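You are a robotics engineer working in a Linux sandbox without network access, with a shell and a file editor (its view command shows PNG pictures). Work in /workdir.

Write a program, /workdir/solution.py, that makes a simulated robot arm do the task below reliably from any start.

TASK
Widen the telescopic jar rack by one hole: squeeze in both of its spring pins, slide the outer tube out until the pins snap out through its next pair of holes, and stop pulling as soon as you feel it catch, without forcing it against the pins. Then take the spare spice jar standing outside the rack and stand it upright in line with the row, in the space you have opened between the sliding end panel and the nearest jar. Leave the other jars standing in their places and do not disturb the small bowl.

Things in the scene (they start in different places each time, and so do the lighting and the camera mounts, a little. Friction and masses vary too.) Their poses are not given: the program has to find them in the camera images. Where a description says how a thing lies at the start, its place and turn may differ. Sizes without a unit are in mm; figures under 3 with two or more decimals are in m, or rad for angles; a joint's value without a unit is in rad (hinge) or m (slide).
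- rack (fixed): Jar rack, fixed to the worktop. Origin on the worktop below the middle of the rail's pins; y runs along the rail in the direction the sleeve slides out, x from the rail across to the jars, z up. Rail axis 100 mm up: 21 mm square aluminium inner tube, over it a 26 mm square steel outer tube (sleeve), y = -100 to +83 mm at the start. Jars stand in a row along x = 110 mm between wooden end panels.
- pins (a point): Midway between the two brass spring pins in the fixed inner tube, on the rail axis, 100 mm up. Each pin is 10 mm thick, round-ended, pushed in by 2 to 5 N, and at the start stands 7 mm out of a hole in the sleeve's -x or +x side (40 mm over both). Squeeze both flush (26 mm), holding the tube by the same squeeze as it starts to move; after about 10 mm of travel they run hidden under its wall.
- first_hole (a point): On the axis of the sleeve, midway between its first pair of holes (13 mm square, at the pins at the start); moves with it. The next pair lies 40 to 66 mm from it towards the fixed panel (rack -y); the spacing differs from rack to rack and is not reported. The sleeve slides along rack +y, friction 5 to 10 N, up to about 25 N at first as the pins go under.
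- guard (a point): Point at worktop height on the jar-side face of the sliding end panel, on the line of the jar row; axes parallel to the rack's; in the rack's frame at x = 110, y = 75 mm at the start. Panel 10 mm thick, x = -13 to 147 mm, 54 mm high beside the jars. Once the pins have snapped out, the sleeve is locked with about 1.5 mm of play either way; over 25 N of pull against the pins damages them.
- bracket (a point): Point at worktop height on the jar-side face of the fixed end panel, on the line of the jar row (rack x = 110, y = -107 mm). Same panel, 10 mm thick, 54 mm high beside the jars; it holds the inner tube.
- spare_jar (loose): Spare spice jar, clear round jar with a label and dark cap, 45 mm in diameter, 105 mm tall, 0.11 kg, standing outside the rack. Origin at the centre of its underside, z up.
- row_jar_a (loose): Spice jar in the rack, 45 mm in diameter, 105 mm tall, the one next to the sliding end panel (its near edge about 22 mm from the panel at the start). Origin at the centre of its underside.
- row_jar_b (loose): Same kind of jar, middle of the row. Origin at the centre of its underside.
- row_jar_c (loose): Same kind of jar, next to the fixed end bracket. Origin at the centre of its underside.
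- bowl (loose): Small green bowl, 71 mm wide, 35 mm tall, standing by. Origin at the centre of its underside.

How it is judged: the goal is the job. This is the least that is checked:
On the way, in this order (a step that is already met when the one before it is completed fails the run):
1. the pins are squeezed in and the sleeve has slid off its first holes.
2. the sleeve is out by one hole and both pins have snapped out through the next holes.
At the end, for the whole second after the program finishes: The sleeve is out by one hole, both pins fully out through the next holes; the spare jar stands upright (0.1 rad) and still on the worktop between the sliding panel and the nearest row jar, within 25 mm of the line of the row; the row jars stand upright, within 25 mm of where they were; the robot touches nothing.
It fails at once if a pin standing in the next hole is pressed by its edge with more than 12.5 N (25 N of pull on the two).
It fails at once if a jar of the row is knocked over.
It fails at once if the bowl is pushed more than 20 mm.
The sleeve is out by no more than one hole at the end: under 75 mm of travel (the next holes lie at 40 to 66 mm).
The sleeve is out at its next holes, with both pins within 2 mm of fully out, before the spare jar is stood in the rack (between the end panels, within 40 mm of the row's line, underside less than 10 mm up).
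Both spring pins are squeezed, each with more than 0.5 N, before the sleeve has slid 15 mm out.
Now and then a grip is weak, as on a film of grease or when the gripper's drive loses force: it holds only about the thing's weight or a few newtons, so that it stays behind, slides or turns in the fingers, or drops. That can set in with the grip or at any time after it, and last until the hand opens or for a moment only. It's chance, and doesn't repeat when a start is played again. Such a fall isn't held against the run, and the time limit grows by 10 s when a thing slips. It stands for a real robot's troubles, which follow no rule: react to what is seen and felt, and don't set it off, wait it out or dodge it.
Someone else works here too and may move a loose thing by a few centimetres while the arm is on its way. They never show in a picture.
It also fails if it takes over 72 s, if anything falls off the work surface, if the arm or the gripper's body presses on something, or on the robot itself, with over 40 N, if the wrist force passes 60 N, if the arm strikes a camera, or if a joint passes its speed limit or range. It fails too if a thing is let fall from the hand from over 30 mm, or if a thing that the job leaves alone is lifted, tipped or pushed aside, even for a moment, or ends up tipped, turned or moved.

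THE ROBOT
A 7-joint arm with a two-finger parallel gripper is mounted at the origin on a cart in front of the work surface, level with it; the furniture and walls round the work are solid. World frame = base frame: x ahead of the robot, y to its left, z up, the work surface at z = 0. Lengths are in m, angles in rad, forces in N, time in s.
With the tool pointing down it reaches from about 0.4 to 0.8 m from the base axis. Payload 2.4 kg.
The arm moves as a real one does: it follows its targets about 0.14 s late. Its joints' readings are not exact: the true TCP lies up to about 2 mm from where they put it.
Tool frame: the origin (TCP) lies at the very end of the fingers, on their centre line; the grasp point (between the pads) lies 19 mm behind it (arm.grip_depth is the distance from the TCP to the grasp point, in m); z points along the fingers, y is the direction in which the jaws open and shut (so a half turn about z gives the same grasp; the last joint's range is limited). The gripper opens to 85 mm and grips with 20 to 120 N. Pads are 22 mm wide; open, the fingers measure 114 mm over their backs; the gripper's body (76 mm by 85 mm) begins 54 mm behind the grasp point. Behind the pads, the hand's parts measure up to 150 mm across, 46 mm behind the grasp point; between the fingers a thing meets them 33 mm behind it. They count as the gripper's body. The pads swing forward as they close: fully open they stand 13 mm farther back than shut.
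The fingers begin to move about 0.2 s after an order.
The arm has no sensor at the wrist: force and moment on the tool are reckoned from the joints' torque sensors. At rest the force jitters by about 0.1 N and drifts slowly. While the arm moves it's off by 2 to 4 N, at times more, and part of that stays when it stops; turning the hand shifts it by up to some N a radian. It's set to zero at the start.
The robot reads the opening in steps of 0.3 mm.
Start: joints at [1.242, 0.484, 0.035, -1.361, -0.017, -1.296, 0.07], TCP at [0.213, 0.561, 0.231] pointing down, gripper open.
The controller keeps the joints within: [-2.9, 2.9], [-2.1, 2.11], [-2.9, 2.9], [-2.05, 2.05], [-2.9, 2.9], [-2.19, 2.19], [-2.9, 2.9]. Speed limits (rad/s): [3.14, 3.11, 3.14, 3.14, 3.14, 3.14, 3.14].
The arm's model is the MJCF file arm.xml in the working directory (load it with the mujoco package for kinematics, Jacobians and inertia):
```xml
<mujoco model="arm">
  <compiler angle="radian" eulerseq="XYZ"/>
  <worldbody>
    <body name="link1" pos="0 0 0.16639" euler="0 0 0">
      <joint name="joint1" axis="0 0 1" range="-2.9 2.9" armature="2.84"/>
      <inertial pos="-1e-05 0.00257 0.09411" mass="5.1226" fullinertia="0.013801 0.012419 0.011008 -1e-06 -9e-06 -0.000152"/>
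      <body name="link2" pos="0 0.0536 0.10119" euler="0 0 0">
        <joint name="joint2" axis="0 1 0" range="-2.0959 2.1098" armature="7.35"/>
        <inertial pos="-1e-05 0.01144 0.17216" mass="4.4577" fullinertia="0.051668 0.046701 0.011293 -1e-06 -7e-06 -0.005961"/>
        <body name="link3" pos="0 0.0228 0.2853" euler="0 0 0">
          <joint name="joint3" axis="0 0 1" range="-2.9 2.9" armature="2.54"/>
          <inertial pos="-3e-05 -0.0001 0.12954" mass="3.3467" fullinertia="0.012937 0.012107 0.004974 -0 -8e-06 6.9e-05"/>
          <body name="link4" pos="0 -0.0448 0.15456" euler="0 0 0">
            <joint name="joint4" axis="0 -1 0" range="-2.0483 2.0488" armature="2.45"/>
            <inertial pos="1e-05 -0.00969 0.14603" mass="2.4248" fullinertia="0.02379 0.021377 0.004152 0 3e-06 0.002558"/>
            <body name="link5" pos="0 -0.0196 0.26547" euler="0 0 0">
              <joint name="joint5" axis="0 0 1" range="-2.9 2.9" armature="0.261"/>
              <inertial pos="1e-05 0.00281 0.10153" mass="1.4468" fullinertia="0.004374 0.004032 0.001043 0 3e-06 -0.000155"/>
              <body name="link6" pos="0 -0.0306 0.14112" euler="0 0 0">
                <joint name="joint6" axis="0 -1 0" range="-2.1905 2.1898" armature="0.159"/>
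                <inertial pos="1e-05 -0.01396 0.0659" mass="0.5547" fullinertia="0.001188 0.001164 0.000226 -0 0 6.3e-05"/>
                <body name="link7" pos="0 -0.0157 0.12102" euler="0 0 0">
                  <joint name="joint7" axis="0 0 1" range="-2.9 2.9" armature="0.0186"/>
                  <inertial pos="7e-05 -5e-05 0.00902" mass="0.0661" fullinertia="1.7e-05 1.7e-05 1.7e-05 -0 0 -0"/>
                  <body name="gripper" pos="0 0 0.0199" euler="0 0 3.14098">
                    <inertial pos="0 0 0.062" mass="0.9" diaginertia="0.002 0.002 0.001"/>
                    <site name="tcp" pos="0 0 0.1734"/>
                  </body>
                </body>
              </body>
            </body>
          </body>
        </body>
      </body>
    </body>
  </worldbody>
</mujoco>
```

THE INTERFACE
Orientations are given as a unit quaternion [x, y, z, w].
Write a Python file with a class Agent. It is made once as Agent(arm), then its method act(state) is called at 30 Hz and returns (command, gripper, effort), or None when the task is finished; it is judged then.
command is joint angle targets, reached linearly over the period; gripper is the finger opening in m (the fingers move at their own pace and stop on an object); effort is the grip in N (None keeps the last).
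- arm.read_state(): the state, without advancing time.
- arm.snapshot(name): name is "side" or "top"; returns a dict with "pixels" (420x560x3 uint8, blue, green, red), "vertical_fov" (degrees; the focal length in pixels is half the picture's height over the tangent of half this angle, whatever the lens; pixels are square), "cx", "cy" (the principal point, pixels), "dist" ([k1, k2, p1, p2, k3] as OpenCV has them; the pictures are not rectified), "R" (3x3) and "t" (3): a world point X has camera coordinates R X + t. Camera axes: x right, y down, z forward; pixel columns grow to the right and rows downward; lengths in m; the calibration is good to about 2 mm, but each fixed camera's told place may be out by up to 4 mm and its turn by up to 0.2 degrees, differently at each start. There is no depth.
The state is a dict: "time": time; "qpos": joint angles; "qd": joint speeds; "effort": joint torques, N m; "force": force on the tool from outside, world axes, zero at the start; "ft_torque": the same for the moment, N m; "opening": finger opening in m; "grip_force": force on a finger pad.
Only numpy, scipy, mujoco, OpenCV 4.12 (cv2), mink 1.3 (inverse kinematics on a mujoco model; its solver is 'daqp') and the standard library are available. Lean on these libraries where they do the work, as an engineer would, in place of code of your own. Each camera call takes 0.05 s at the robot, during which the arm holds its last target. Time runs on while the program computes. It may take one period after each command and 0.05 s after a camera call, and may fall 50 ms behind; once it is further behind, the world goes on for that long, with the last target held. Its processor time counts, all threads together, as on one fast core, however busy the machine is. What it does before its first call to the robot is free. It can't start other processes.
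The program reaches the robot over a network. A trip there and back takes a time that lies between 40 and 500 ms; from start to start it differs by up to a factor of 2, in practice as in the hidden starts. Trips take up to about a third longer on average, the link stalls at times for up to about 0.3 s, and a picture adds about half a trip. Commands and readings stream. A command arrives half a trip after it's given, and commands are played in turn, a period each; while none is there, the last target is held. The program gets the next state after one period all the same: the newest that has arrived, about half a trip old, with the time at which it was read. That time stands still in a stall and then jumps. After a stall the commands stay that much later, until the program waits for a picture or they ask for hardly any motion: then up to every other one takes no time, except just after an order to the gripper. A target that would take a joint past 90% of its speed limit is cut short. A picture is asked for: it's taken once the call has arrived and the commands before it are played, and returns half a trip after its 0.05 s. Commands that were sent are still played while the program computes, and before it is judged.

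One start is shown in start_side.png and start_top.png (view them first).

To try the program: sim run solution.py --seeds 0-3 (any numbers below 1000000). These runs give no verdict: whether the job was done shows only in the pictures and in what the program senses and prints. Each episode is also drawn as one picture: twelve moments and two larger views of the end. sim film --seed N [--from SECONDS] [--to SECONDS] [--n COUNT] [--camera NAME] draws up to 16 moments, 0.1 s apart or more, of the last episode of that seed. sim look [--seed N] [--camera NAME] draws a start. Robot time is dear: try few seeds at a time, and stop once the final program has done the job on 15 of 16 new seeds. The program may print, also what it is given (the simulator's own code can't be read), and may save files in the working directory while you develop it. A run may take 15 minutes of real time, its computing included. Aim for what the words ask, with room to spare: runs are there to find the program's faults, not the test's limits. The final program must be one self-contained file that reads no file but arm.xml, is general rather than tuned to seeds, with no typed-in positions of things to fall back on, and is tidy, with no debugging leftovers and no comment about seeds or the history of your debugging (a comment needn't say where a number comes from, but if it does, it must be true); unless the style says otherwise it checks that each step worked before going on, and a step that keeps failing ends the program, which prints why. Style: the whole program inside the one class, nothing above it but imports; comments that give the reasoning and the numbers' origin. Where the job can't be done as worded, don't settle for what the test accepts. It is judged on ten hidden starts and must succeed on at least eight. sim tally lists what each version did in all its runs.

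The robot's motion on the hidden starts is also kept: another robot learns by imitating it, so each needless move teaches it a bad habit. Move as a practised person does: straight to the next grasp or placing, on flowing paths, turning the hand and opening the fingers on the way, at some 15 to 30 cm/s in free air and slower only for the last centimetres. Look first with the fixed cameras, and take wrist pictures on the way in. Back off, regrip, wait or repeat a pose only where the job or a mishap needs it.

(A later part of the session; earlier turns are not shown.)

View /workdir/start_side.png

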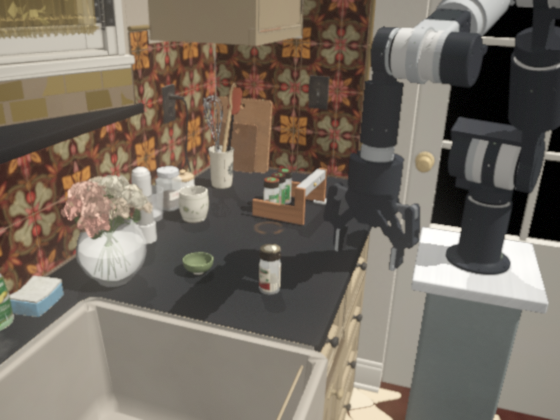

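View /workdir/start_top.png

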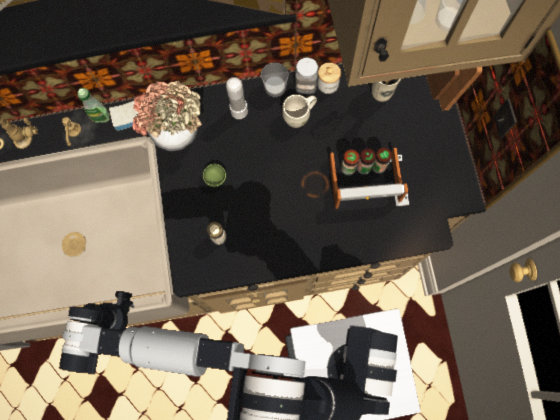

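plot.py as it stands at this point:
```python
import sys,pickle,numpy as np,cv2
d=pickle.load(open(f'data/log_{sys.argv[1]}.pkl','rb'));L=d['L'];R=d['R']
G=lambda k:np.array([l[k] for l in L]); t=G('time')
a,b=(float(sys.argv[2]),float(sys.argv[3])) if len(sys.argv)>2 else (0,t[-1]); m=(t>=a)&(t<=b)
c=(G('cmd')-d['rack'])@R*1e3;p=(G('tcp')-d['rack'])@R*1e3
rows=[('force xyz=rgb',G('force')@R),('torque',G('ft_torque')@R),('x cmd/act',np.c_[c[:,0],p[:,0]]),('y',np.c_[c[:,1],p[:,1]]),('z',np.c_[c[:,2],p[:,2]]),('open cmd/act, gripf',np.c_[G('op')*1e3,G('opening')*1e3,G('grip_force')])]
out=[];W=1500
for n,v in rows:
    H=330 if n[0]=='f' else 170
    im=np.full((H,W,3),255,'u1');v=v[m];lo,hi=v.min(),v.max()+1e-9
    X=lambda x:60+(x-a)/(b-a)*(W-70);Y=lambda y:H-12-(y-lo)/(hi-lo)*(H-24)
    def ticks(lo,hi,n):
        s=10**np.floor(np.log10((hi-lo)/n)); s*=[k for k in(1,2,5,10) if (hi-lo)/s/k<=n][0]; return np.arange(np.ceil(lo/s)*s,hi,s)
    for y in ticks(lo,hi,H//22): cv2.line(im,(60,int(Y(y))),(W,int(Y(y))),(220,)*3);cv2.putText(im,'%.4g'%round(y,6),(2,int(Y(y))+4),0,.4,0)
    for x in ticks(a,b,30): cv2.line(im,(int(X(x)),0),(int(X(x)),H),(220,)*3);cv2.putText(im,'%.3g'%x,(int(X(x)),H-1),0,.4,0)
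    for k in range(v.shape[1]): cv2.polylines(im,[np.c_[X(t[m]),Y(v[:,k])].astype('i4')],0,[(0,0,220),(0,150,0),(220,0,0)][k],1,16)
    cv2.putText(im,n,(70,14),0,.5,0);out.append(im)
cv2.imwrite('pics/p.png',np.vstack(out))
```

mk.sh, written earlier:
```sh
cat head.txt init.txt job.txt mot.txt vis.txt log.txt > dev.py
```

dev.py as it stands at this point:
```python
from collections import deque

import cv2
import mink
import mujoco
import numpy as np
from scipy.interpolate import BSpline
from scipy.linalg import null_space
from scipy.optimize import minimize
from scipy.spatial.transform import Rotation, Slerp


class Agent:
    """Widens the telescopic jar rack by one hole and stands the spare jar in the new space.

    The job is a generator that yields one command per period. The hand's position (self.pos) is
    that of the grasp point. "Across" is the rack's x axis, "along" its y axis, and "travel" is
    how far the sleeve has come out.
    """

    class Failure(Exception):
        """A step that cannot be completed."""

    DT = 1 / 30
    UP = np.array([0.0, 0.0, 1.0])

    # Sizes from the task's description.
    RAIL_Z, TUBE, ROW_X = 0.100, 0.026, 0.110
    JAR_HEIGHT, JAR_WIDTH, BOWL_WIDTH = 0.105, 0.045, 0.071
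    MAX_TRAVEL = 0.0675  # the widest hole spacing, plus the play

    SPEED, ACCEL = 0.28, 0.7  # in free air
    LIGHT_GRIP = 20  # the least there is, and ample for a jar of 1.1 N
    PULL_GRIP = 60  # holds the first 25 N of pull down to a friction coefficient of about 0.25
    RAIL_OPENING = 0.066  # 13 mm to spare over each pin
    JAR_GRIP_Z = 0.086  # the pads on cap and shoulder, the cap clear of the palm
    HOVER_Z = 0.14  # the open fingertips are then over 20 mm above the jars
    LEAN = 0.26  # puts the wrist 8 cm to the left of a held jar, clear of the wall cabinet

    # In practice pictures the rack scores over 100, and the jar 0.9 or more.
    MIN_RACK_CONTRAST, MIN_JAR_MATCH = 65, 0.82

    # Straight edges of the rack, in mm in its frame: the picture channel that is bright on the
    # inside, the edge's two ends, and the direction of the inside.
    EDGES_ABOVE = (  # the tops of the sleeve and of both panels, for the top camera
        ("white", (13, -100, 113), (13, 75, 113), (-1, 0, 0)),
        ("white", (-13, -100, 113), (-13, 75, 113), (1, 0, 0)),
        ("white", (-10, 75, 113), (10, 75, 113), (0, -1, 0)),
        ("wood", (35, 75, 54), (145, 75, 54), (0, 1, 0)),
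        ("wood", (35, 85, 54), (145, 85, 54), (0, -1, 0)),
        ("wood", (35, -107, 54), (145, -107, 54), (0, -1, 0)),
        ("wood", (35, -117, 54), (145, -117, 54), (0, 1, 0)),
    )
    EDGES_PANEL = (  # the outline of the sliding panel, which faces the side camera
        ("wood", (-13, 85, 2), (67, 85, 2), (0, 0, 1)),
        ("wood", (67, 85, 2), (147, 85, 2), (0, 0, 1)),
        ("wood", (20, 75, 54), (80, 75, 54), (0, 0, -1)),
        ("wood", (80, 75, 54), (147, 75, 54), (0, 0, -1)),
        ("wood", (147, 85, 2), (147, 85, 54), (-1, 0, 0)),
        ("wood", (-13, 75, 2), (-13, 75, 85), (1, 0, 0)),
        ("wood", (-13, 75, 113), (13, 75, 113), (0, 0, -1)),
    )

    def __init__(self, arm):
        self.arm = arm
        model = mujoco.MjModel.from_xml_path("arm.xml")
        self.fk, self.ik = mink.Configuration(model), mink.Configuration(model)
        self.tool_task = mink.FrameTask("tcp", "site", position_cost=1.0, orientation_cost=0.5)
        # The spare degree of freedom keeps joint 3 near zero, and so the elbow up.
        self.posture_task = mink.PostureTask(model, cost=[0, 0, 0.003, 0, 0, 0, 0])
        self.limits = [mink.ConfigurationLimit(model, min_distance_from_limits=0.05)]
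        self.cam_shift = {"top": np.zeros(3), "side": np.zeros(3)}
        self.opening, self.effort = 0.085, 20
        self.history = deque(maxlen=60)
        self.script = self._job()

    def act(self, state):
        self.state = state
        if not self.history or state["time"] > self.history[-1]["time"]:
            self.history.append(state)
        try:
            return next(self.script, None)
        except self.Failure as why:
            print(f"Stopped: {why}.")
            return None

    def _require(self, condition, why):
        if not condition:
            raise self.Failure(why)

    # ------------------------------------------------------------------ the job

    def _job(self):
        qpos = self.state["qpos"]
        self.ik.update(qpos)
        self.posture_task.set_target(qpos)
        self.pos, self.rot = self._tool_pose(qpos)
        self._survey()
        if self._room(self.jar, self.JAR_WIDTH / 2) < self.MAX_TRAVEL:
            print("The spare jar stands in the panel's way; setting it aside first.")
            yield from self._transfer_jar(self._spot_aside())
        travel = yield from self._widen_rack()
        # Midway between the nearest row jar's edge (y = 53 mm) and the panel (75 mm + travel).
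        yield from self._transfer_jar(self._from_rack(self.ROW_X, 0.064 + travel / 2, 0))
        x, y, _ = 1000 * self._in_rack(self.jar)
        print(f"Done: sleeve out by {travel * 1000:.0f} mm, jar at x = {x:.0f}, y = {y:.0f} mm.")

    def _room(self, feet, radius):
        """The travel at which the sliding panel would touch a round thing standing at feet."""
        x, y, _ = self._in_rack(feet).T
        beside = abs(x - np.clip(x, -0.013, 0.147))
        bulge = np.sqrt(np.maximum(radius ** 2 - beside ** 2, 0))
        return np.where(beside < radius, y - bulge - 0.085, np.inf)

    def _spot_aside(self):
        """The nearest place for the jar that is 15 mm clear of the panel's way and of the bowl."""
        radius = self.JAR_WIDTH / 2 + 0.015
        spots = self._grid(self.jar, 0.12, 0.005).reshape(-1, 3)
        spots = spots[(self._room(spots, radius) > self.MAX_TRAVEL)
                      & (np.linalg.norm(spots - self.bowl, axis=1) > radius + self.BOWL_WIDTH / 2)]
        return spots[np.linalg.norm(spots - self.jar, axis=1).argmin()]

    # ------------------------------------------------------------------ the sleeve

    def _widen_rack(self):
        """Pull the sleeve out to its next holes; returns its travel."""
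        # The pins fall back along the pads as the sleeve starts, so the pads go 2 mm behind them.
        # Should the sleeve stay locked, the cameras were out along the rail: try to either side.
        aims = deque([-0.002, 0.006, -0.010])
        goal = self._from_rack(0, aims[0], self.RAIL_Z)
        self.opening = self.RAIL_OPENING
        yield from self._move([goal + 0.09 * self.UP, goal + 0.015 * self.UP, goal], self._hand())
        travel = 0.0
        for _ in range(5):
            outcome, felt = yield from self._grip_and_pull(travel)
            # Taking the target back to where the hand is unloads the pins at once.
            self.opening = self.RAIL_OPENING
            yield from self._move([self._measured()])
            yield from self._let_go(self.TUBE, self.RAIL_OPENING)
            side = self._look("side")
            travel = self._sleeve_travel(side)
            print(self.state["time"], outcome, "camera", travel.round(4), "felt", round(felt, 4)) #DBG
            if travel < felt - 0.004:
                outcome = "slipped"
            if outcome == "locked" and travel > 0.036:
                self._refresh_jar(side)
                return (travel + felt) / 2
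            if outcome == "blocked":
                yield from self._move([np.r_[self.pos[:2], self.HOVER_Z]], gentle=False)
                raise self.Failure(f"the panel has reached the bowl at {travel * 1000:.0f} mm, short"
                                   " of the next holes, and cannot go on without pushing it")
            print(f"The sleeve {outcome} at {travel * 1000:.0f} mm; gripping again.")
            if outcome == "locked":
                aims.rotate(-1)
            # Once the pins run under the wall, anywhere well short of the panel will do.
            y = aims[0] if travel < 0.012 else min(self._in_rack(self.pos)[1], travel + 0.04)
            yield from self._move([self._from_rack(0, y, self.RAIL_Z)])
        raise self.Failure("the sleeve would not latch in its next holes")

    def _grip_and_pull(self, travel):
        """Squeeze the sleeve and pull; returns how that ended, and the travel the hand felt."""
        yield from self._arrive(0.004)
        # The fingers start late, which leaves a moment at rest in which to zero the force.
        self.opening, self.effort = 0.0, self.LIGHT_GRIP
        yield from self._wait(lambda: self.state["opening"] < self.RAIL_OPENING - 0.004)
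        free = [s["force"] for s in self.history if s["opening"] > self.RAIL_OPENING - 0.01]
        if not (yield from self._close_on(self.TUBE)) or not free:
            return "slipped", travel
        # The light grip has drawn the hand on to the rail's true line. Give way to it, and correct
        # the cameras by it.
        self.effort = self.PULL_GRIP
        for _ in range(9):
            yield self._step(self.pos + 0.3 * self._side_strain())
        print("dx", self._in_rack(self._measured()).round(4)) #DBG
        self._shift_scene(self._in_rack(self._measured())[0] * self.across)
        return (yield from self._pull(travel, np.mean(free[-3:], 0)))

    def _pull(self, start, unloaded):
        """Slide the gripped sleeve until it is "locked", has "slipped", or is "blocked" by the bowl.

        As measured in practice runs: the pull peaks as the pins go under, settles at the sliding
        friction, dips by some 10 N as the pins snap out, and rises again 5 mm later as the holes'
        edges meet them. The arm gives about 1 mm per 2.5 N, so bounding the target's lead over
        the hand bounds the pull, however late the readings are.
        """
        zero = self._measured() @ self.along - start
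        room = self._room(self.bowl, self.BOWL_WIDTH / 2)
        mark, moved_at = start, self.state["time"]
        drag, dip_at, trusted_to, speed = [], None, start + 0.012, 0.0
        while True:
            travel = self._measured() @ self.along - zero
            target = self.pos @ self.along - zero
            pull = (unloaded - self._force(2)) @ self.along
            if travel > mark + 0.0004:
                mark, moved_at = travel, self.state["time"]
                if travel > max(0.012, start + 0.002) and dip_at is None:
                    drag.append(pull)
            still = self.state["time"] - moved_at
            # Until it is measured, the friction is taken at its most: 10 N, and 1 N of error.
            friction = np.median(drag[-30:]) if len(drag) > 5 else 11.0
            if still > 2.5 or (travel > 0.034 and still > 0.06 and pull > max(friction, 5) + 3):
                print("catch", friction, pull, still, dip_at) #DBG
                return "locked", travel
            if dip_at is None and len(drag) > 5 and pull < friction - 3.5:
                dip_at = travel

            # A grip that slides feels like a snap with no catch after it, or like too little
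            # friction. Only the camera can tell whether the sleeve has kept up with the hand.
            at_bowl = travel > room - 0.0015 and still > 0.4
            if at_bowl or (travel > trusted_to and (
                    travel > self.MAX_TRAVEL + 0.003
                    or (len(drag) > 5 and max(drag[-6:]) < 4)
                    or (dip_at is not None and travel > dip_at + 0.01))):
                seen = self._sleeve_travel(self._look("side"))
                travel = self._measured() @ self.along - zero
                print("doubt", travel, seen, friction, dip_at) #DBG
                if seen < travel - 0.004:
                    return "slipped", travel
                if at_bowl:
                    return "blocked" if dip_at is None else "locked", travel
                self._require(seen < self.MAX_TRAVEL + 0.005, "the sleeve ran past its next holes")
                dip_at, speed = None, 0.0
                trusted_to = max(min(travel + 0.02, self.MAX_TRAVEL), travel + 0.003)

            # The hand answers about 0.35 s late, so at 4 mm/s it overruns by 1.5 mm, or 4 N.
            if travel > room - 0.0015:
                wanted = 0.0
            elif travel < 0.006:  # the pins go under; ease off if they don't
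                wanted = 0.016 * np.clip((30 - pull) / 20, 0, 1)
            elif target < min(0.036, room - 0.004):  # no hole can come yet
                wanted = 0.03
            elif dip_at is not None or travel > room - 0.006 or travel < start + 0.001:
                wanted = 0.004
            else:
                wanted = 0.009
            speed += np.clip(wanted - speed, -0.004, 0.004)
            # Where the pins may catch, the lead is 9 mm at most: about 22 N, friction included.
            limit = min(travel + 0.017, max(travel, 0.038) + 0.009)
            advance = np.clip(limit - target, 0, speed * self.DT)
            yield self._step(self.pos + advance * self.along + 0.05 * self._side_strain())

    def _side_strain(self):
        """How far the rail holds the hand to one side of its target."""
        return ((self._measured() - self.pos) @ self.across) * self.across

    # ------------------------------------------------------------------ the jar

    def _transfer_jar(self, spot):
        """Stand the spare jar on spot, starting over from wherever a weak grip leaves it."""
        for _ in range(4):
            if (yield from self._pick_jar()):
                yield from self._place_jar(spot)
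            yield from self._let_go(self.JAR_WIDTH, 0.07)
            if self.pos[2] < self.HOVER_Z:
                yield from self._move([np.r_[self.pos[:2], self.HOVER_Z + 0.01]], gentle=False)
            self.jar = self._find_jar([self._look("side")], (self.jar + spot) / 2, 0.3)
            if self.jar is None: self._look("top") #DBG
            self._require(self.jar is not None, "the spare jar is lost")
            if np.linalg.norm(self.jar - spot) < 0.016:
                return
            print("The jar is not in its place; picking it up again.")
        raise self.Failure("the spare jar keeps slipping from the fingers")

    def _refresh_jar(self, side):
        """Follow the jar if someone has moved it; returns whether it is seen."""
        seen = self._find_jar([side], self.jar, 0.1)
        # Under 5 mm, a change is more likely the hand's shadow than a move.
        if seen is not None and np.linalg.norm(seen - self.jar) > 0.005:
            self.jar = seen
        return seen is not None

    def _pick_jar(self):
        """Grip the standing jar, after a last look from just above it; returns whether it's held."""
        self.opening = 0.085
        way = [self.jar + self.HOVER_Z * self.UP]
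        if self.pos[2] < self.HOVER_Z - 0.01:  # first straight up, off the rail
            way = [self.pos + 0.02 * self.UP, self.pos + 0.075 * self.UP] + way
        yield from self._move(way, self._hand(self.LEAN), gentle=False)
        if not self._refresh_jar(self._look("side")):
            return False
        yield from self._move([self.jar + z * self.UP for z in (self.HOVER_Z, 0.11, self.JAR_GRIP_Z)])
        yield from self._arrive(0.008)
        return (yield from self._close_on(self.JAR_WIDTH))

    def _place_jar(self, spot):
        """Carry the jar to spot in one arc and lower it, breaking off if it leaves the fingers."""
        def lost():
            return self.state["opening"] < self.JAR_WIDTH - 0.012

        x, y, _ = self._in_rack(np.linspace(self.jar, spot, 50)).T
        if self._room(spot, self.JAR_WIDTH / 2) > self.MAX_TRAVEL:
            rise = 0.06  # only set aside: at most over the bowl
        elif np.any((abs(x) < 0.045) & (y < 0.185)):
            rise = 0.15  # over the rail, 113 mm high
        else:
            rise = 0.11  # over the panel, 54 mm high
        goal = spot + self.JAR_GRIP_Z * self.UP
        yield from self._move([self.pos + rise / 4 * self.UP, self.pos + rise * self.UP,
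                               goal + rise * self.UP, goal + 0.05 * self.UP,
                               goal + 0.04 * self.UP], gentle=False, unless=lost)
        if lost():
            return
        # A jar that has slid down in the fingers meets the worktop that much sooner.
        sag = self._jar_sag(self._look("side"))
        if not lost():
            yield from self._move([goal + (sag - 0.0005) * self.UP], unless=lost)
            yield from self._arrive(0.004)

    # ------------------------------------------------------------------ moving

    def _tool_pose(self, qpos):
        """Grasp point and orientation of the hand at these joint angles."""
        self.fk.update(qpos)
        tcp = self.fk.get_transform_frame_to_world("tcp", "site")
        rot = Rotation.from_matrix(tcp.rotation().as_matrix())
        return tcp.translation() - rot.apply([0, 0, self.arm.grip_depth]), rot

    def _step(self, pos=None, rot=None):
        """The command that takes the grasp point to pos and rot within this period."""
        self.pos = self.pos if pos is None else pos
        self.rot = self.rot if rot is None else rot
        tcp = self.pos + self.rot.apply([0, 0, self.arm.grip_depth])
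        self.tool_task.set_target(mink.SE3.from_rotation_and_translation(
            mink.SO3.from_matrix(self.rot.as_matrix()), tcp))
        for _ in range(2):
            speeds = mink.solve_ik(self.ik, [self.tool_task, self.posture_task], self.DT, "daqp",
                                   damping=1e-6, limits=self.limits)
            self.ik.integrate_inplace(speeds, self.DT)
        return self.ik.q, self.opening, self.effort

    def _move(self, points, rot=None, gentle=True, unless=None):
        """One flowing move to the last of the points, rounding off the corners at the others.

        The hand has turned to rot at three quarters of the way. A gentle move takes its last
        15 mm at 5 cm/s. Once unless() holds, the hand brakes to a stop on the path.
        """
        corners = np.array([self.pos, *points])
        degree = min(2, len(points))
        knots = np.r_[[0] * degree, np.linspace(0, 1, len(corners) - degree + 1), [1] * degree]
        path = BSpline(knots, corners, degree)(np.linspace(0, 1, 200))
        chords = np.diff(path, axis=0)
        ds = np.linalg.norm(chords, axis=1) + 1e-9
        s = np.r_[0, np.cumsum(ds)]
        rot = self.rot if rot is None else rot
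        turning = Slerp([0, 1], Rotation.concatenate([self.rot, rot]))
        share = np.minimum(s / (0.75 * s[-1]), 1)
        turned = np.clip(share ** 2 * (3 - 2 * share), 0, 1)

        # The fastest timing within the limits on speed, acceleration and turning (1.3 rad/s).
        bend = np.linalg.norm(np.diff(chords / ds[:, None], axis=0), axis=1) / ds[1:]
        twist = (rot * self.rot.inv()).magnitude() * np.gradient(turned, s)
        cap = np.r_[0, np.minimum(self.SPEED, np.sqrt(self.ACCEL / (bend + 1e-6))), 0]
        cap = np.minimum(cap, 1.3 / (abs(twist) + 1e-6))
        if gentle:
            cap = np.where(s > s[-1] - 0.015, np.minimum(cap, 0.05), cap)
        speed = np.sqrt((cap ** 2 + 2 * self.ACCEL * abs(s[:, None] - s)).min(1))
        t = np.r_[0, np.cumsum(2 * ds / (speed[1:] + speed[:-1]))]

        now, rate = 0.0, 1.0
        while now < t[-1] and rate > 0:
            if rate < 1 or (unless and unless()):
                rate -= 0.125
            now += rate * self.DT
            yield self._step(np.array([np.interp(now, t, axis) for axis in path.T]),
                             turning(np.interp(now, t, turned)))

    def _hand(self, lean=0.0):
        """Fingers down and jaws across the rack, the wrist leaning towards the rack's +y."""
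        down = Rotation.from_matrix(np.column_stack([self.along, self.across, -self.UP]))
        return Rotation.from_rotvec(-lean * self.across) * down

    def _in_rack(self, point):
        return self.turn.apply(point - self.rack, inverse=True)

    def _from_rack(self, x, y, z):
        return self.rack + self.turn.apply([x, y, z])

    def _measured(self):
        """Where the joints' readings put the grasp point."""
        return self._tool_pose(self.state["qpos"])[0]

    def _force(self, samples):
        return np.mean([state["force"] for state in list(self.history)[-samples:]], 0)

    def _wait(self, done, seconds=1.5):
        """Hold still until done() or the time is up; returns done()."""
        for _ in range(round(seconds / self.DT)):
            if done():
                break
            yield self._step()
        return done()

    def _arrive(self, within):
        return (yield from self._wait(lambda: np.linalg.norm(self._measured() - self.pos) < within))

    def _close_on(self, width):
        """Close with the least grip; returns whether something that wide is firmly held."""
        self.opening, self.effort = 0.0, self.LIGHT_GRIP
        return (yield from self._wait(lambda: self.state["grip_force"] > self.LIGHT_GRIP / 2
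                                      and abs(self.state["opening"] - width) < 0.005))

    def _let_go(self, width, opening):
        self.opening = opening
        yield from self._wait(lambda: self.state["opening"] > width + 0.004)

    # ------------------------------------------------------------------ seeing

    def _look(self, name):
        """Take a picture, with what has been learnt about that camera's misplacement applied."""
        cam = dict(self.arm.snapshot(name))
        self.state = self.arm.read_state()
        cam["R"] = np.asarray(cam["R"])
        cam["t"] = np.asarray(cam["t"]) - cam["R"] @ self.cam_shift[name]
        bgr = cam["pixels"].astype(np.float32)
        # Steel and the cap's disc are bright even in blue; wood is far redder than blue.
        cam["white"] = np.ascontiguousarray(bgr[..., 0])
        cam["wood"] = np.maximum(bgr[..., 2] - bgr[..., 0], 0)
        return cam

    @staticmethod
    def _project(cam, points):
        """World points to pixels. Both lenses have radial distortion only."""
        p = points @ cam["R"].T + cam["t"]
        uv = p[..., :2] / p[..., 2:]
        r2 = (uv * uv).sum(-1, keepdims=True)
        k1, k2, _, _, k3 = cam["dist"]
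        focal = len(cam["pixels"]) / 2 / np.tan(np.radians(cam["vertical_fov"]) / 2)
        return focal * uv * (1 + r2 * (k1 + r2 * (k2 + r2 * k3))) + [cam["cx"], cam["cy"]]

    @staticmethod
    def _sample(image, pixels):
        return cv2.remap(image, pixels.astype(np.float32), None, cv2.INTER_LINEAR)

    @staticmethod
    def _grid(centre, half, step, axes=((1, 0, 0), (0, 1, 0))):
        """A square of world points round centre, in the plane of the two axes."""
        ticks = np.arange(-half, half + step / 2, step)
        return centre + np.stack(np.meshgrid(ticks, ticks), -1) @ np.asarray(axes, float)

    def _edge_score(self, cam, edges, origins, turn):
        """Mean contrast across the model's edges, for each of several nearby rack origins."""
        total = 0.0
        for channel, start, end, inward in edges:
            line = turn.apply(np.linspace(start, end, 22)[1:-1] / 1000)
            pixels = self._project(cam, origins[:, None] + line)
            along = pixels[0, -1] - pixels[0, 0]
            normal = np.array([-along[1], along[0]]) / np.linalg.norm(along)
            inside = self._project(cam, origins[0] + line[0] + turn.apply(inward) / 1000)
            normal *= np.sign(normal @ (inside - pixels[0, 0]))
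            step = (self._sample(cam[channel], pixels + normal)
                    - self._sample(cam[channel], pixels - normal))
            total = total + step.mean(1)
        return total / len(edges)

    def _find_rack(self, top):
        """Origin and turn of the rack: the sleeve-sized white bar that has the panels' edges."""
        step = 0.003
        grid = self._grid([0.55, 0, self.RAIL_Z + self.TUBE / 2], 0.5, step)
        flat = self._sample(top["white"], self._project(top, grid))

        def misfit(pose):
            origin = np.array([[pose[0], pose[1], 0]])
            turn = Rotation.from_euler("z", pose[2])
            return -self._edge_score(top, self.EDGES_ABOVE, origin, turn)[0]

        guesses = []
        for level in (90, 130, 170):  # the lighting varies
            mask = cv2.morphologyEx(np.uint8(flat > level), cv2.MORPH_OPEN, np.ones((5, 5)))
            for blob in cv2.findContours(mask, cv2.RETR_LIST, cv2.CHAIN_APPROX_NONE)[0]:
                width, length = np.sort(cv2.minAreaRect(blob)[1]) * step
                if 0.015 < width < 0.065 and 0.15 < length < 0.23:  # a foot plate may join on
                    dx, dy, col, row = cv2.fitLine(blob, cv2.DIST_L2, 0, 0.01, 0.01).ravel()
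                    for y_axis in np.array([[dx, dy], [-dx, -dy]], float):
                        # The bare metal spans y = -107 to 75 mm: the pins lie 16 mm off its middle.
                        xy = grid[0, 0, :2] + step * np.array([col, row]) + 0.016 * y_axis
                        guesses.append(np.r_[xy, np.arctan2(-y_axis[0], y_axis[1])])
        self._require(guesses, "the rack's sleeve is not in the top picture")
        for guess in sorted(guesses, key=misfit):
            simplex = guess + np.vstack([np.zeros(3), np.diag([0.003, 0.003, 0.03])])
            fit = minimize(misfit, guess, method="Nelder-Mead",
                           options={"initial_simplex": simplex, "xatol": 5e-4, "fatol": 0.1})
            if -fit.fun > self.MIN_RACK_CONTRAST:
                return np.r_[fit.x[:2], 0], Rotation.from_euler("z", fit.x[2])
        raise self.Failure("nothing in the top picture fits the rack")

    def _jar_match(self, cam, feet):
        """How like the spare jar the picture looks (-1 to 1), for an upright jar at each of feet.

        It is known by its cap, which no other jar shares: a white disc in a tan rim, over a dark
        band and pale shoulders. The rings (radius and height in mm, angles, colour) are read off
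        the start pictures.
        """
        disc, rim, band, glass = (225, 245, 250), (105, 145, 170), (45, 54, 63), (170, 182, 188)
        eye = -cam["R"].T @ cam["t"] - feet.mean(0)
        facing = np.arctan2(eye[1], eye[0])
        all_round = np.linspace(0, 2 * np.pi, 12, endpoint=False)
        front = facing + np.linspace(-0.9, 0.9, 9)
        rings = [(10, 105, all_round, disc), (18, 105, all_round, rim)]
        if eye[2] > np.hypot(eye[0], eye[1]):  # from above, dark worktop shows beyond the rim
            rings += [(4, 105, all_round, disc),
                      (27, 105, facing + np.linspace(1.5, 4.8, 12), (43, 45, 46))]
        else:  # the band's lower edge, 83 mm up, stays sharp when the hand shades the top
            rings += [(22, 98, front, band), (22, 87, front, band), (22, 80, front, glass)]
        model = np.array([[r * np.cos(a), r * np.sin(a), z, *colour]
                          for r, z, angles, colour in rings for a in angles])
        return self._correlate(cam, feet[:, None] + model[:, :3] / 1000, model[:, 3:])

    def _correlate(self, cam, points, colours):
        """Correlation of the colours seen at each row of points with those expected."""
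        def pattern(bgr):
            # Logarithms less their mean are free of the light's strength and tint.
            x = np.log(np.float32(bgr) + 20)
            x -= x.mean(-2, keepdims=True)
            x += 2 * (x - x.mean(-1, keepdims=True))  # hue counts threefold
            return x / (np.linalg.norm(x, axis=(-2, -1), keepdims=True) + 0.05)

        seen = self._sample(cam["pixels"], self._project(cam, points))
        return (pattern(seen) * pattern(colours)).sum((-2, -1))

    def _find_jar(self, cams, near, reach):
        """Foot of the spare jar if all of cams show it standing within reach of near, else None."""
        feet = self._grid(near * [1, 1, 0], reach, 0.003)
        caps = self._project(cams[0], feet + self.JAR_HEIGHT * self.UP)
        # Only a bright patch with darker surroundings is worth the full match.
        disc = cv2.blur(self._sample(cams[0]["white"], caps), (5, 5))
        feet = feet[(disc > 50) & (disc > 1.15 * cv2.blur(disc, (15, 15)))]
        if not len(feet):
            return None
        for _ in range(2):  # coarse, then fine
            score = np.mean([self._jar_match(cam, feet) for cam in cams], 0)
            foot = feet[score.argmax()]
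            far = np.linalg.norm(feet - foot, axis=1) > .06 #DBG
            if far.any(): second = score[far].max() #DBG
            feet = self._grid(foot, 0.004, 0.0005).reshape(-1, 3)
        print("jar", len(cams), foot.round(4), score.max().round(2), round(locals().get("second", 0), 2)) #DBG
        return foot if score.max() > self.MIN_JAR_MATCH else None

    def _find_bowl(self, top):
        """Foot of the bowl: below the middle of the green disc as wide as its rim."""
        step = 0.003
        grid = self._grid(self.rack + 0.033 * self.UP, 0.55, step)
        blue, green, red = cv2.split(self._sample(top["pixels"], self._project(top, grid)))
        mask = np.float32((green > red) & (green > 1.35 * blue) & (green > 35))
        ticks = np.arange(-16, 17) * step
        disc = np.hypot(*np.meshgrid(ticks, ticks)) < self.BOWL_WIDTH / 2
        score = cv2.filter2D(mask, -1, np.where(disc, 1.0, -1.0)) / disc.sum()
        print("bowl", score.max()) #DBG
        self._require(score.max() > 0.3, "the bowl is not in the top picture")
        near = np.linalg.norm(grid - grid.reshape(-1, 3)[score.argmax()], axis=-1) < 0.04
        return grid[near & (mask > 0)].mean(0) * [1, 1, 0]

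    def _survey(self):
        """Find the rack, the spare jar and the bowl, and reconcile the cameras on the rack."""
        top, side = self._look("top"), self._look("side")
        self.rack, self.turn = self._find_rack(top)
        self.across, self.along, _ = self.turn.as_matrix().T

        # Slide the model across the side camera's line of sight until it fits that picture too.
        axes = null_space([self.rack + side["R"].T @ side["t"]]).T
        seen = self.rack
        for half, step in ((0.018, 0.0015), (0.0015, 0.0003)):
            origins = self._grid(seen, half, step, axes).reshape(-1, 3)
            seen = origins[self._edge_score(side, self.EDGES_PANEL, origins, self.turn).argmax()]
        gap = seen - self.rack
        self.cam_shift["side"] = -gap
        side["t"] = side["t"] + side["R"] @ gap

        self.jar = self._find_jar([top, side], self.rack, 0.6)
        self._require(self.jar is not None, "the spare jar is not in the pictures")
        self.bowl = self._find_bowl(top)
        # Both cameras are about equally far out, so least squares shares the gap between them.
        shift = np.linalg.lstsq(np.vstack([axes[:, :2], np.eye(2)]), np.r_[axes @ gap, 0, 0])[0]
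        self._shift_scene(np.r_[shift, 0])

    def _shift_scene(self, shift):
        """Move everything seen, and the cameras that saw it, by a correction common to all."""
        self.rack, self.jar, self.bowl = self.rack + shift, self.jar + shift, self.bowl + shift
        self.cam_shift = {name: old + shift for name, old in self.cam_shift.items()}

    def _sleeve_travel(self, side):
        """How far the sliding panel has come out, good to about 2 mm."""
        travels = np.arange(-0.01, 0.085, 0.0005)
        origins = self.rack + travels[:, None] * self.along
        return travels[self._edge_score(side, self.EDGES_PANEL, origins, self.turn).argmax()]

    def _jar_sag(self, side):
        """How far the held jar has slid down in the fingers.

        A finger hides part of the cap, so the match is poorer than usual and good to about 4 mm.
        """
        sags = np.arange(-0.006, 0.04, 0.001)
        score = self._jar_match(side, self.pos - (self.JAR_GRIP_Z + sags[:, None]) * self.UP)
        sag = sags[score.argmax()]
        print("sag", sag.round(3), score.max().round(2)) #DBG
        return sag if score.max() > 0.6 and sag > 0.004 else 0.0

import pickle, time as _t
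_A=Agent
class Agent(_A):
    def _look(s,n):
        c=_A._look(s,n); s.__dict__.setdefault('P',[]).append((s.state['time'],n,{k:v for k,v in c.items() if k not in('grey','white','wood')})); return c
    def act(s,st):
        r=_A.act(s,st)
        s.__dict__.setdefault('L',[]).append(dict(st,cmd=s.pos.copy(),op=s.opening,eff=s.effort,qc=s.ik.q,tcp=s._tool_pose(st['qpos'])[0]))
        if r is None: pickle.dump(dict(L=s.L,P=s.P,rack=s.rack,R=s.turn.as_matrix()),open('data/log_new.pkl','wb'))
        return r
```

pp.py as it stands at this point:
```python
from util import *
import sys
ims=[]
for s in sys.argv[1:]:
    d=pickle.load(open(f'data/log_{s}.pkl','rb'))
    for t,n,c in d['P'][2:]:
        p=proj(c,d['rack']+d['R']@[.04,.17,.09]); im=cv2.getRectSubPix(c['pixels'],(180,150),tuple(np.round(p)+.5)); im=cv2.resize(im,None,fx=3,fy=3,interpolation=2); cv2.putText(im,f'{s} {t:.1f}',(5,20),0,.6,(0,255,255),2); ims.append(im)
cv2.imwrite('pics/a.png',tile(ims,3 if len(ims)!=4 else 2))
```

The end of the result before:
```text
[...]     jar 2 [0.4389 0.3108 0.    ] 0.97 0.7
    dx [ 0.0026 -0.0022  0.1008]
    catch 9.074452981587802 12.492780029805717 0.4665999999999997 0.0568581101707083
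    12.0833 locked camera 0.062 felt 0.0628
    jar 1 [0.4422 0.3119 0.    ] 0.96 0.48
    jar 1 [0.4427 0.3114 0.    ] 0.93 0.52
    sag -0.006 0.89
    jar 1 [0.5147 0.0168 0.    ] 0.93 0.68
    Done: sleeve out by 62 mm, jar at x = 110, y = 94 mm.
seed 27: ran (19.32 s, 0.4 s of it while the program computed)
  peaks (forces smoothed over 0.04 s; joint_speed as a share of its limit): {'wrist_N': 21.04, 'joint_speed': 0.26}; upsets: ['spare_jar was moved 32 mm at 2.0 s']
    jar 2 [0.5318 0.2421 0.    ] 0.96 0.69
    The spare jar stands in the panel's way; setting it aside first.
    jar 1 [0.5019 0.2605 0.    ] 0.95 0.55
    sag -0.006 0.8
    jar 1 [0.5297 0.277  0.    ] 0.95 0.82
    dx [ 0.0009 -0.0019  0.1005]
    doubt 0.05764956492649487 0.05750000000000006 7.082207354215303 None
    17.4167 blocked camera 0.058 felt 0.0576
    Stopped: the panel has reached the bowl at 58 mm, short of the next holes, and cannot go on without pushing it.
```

```bash
cd /workdir; python - <<'E'
v=open('vis.txt').read()
v=v.replace("score = self._jar_match(side, self.pos - (self.JAR_GRIP_Z + sags[:, None]) * self.UP)","feet = self._measured() - (self.JAR_GRIP_Z + sags[:, None]) * self.UP\n        score = self._jar_match(side, feet)")
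open('vis.txt','w').write(v)
import pickle,numpy as np
for s in (22,25,26):
    L=pickle.load(open(f'data/log_{s}.pkl','rb'))['L']; qd=np.abs([l['qd'] for l in L]); i=qd.max(1).argmax(); print(s,L[i]['time'],qd[i].round(2),(np.abs(np.diff([l['qc'] for l in L],axis=0)).max(0)*30).round(2))
E
sh mk.sh
cat > inj.sh <<'E'
# seed, trigger expr, opening, ticks
cat dev.py > inj.py; cat >> inj.py <<F
_B=Agent
class Agent(_B):
    n=None
    def act(s,st):
        r=_B.act(s,st)
        if r is None: return r
        x,y,z=s._in_rack(s.pos); jar=s.opening==0 and .04<st['opening']<.05 and st['grip_force']>15; rail=s.effort==60 and s.opening==0
        if s.n is None and ($2): s.n=$4; print('INJECT',st['time'])
        if s.n:
            s.n-=1
            if s.opening>0: s.n=0
            else: r=(r[0],$3,r[2])
        return r
F
sim run inj.py --seeds $1 | grep -v -e "^1 run" -e printed -e "bowl 0"; mv data/log_new.pkl data/log_i$1.pkl
E
sh inj.sh 21 "rail" 0.0275 999;  sh inj.sh 22 "rail and y>.053" 0.0275 999; sh inj.sh 25 "jar and z>.17 and y<.3" 0.05 9;  sh inj.sh 26 "jar and z>.15" 0.05 9; python pp.py i25 i26
```

View /workdir/pics/a.png

```text
22 3.325 [1.64 0.08 1.07 0.   0.19 0.09 0.47] [1.71 0.43 1.31 0.67 0.35 0.43 1.05]
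25 3.3667 [1.68 0.08 1.11 0.   0.22 0.12 0.45] [1.72 0.46 1.55 0.69 0.52 0.47 1.22]
26 3.475 [1.51 0.08 0.87 0.   0.15 0.13 0.54] [1.56 0.52 1.44 0.68 0.7  0.47 1.36]
seed 21: ran (23.92 s, 0.33 s of it while the program computed)
  peaks (forces smoothed over 0.04 s; joint_speed as a share of its limit): {'wrist_N': 18.7, 'joint_speed': 0.28}
    jar 2 [0.4104 0.2975 0.    ] 0.96 0.7
    INJECT 4.8083
    dx [ 0.0012 -0.002   0.1006]
    doubt 0.02655405456876525 8.673617379884035e-18 1.3686613975248516 None
    7.275 slipped camera 0.0 felt 0.0266
    The sleeve slipped at 0 mm; gripping again.
    dx [ 0.     -0.002   0.1005]
    catch 7.296387294398329 10.61426334143459 0.26670000000000016 0.05323045324417935
    14.3333 locked camera 0.0575 felt 0.0579
    jar 1 [0.4064 0.2967 0.    ] 0.95 0.34
    jar 1 [0.4064 0.2967 0.    ] 0.95 0.34
    sag -0.005 0.7
    jar 1 [0.614  0.0506 0.    ] 0.94 0.72
    Done: sleeve out by 58 mm, jar at x = 110, y = 94 mm.
seed 21 drawn, picture: /workdir/pics/film_40_21.png
seed 22: ran (23.86 s, 0.31 s of it while the program computed)
  peaks (forces smoothed over 0.04 s; joint_speed as a share of its limit): {'wrist_N': 19.77, 'joint_speed': 0.52}
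    jar 2 [0.4835 0.3348 0.    ] 0.97 0.7
    dx [ 0.0008 -0.0021  0.1005]
    INJECT 9.2083
    doubt 0.059411296375044914 0.05200000000000005 6.952834983411622 0.04815233262002509
    11.1417 slipped camera 0.052 felt 0.0594
    The sleeve slipped at 52 mm; gripping again.
    dx [-0.0007  0.0573  0.0999]
    catch 11.0 14.34884641571697 0.5749999999999993 None
    13.8083 locked camera 0.0525 felt 0.0526
    jar 1 [0.4829 0.3348 0.    ] 0.96 0.64
    jar 1 [0.4829 0.3333 0.    ] 0.92 0.64
    sag -0.004 0.9
    jar 1 [ 0.5363 -0.0408  0.    ] 0.9 0.66
    Done: sleeve out by 53 mm, jar at x = 111, y = 88 mm.
seed 22 drawn, picture: /workdir/pics/film_41_22.png
seed 25: ran (17.29 s, 0.29 s of it while the program computed)
  peaks (forces smoothed over 0.04 s; joint_speed as a share of its limit): {'wrist_N': 18.72, 'joint_speed': 0.54}
    jar 2 [0.4429 0.2895 0.    ] 0.97 0.69
    dx [ 0.0022 -0.0021  0.1006]
    catch 8.069903680740941 11.456056693905508 0.43329999999999913 0.03591435308066467
    9.2 locked camera 0.0415 felt 0.0417
    jar 1 [0.4464 0.291  0.    ] 0.96 0.41
    jar 1 [0.4469 0.292  0.    ] 0.94 0.41
    INJECT 13.975
    jar 1 [ 0.5259 -0.0956  0.    ] 0.75 0.69
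    Stopped: the spare jar is lost.
seed 25 drawn, picture: /workdir/pics/film_42_25.png
seed 26: ran (28.64 s, 0.32 s of it while the program computed)
  peaks (forces smoothed over 0.04 s; joint_speed as a share of its limit): {'wrist_N': 19.26, 'joint_speed': 0.48}
    jar 2 [0.4389 0.3108 0.    ] 0.97 0.7
    dx [ 0.0026 -0.0022  0.1008]
    catch 8.931294613614266 11.936519739500426 0.09999999999999964 0.05706528463279538
    11.9833 locked camera 0.0615 felt 0.0628
    jar 1 [0.4422 0.3119 0.    ] 0.96 0.48
    jar 1 [0.4427 0.3109 0.    ] 0.93 0.52
    jar 1 [0.4427 0.3103 0.    ] 0.92 0.67
    The jar is not in its place; picking it up again.
    jar 1 [0.4432 0.3103 0.    ] 0.93 0.52
    jar 1 [0.4422 0.3097 0.    ] 0.92 0.67
    The jar is not in its place; picking it up again.
    jar 1 [0.4427 0.3092 0.    ] 0.93 0.52
    INJECT 24.85
    jar 1 [ 0.5209 -0.0456  0.    ] 0.81 0.67
    Stopped: the spare jar is lost.
seed 26 drawn, picture: /workdir/pics/film_43_26.png
```

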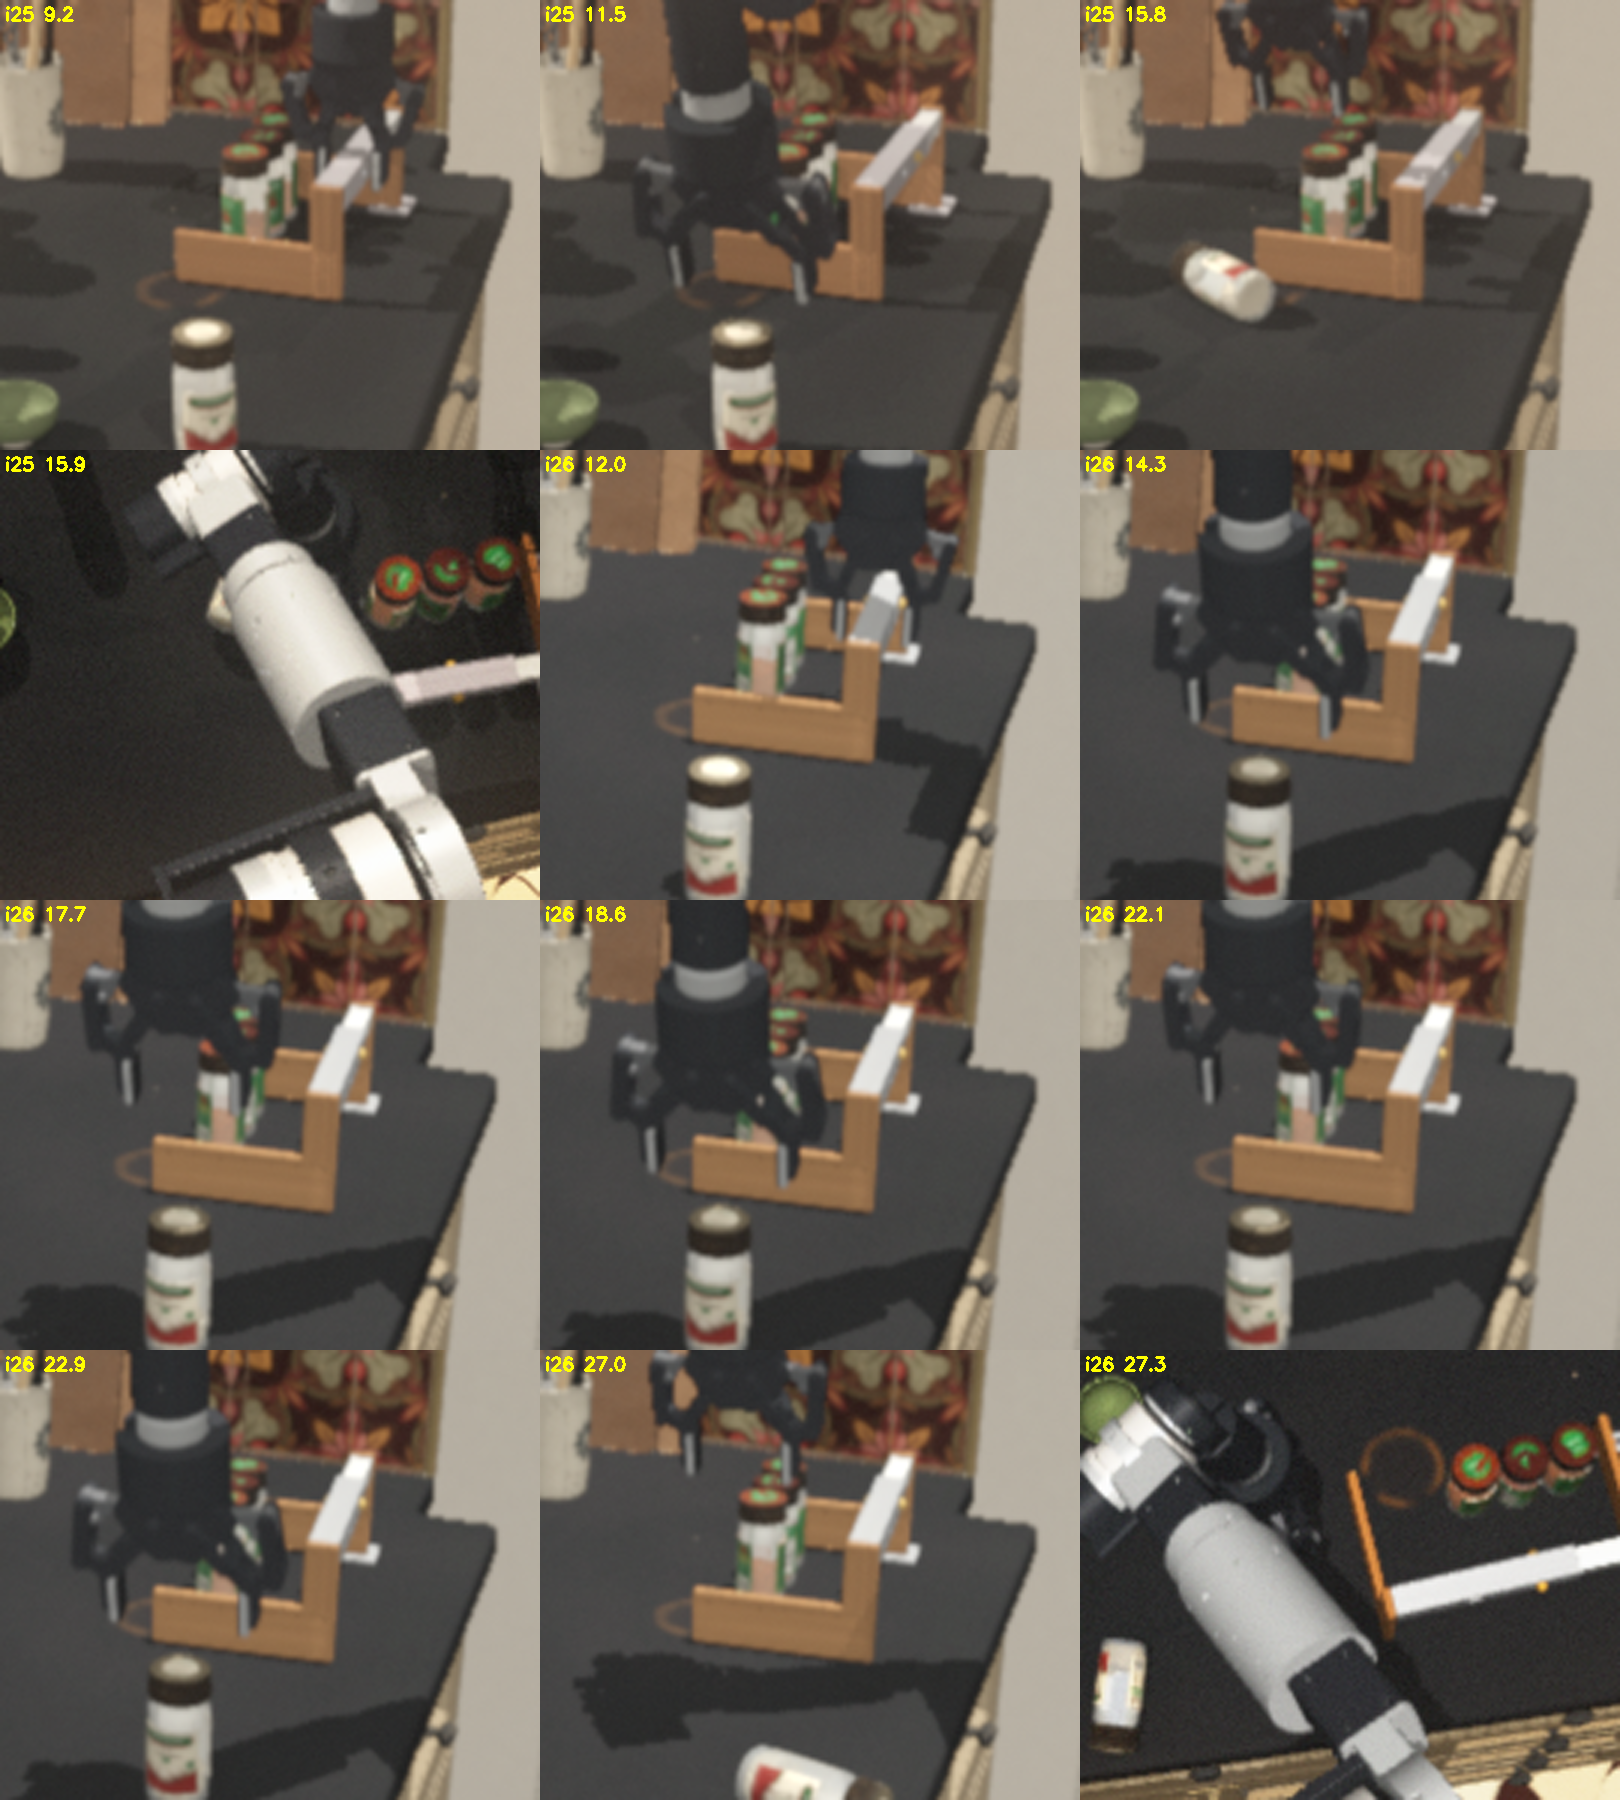

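```bash
cd /workdir; python plot.py i26 14 27
```

View /workdir/pics/p.png

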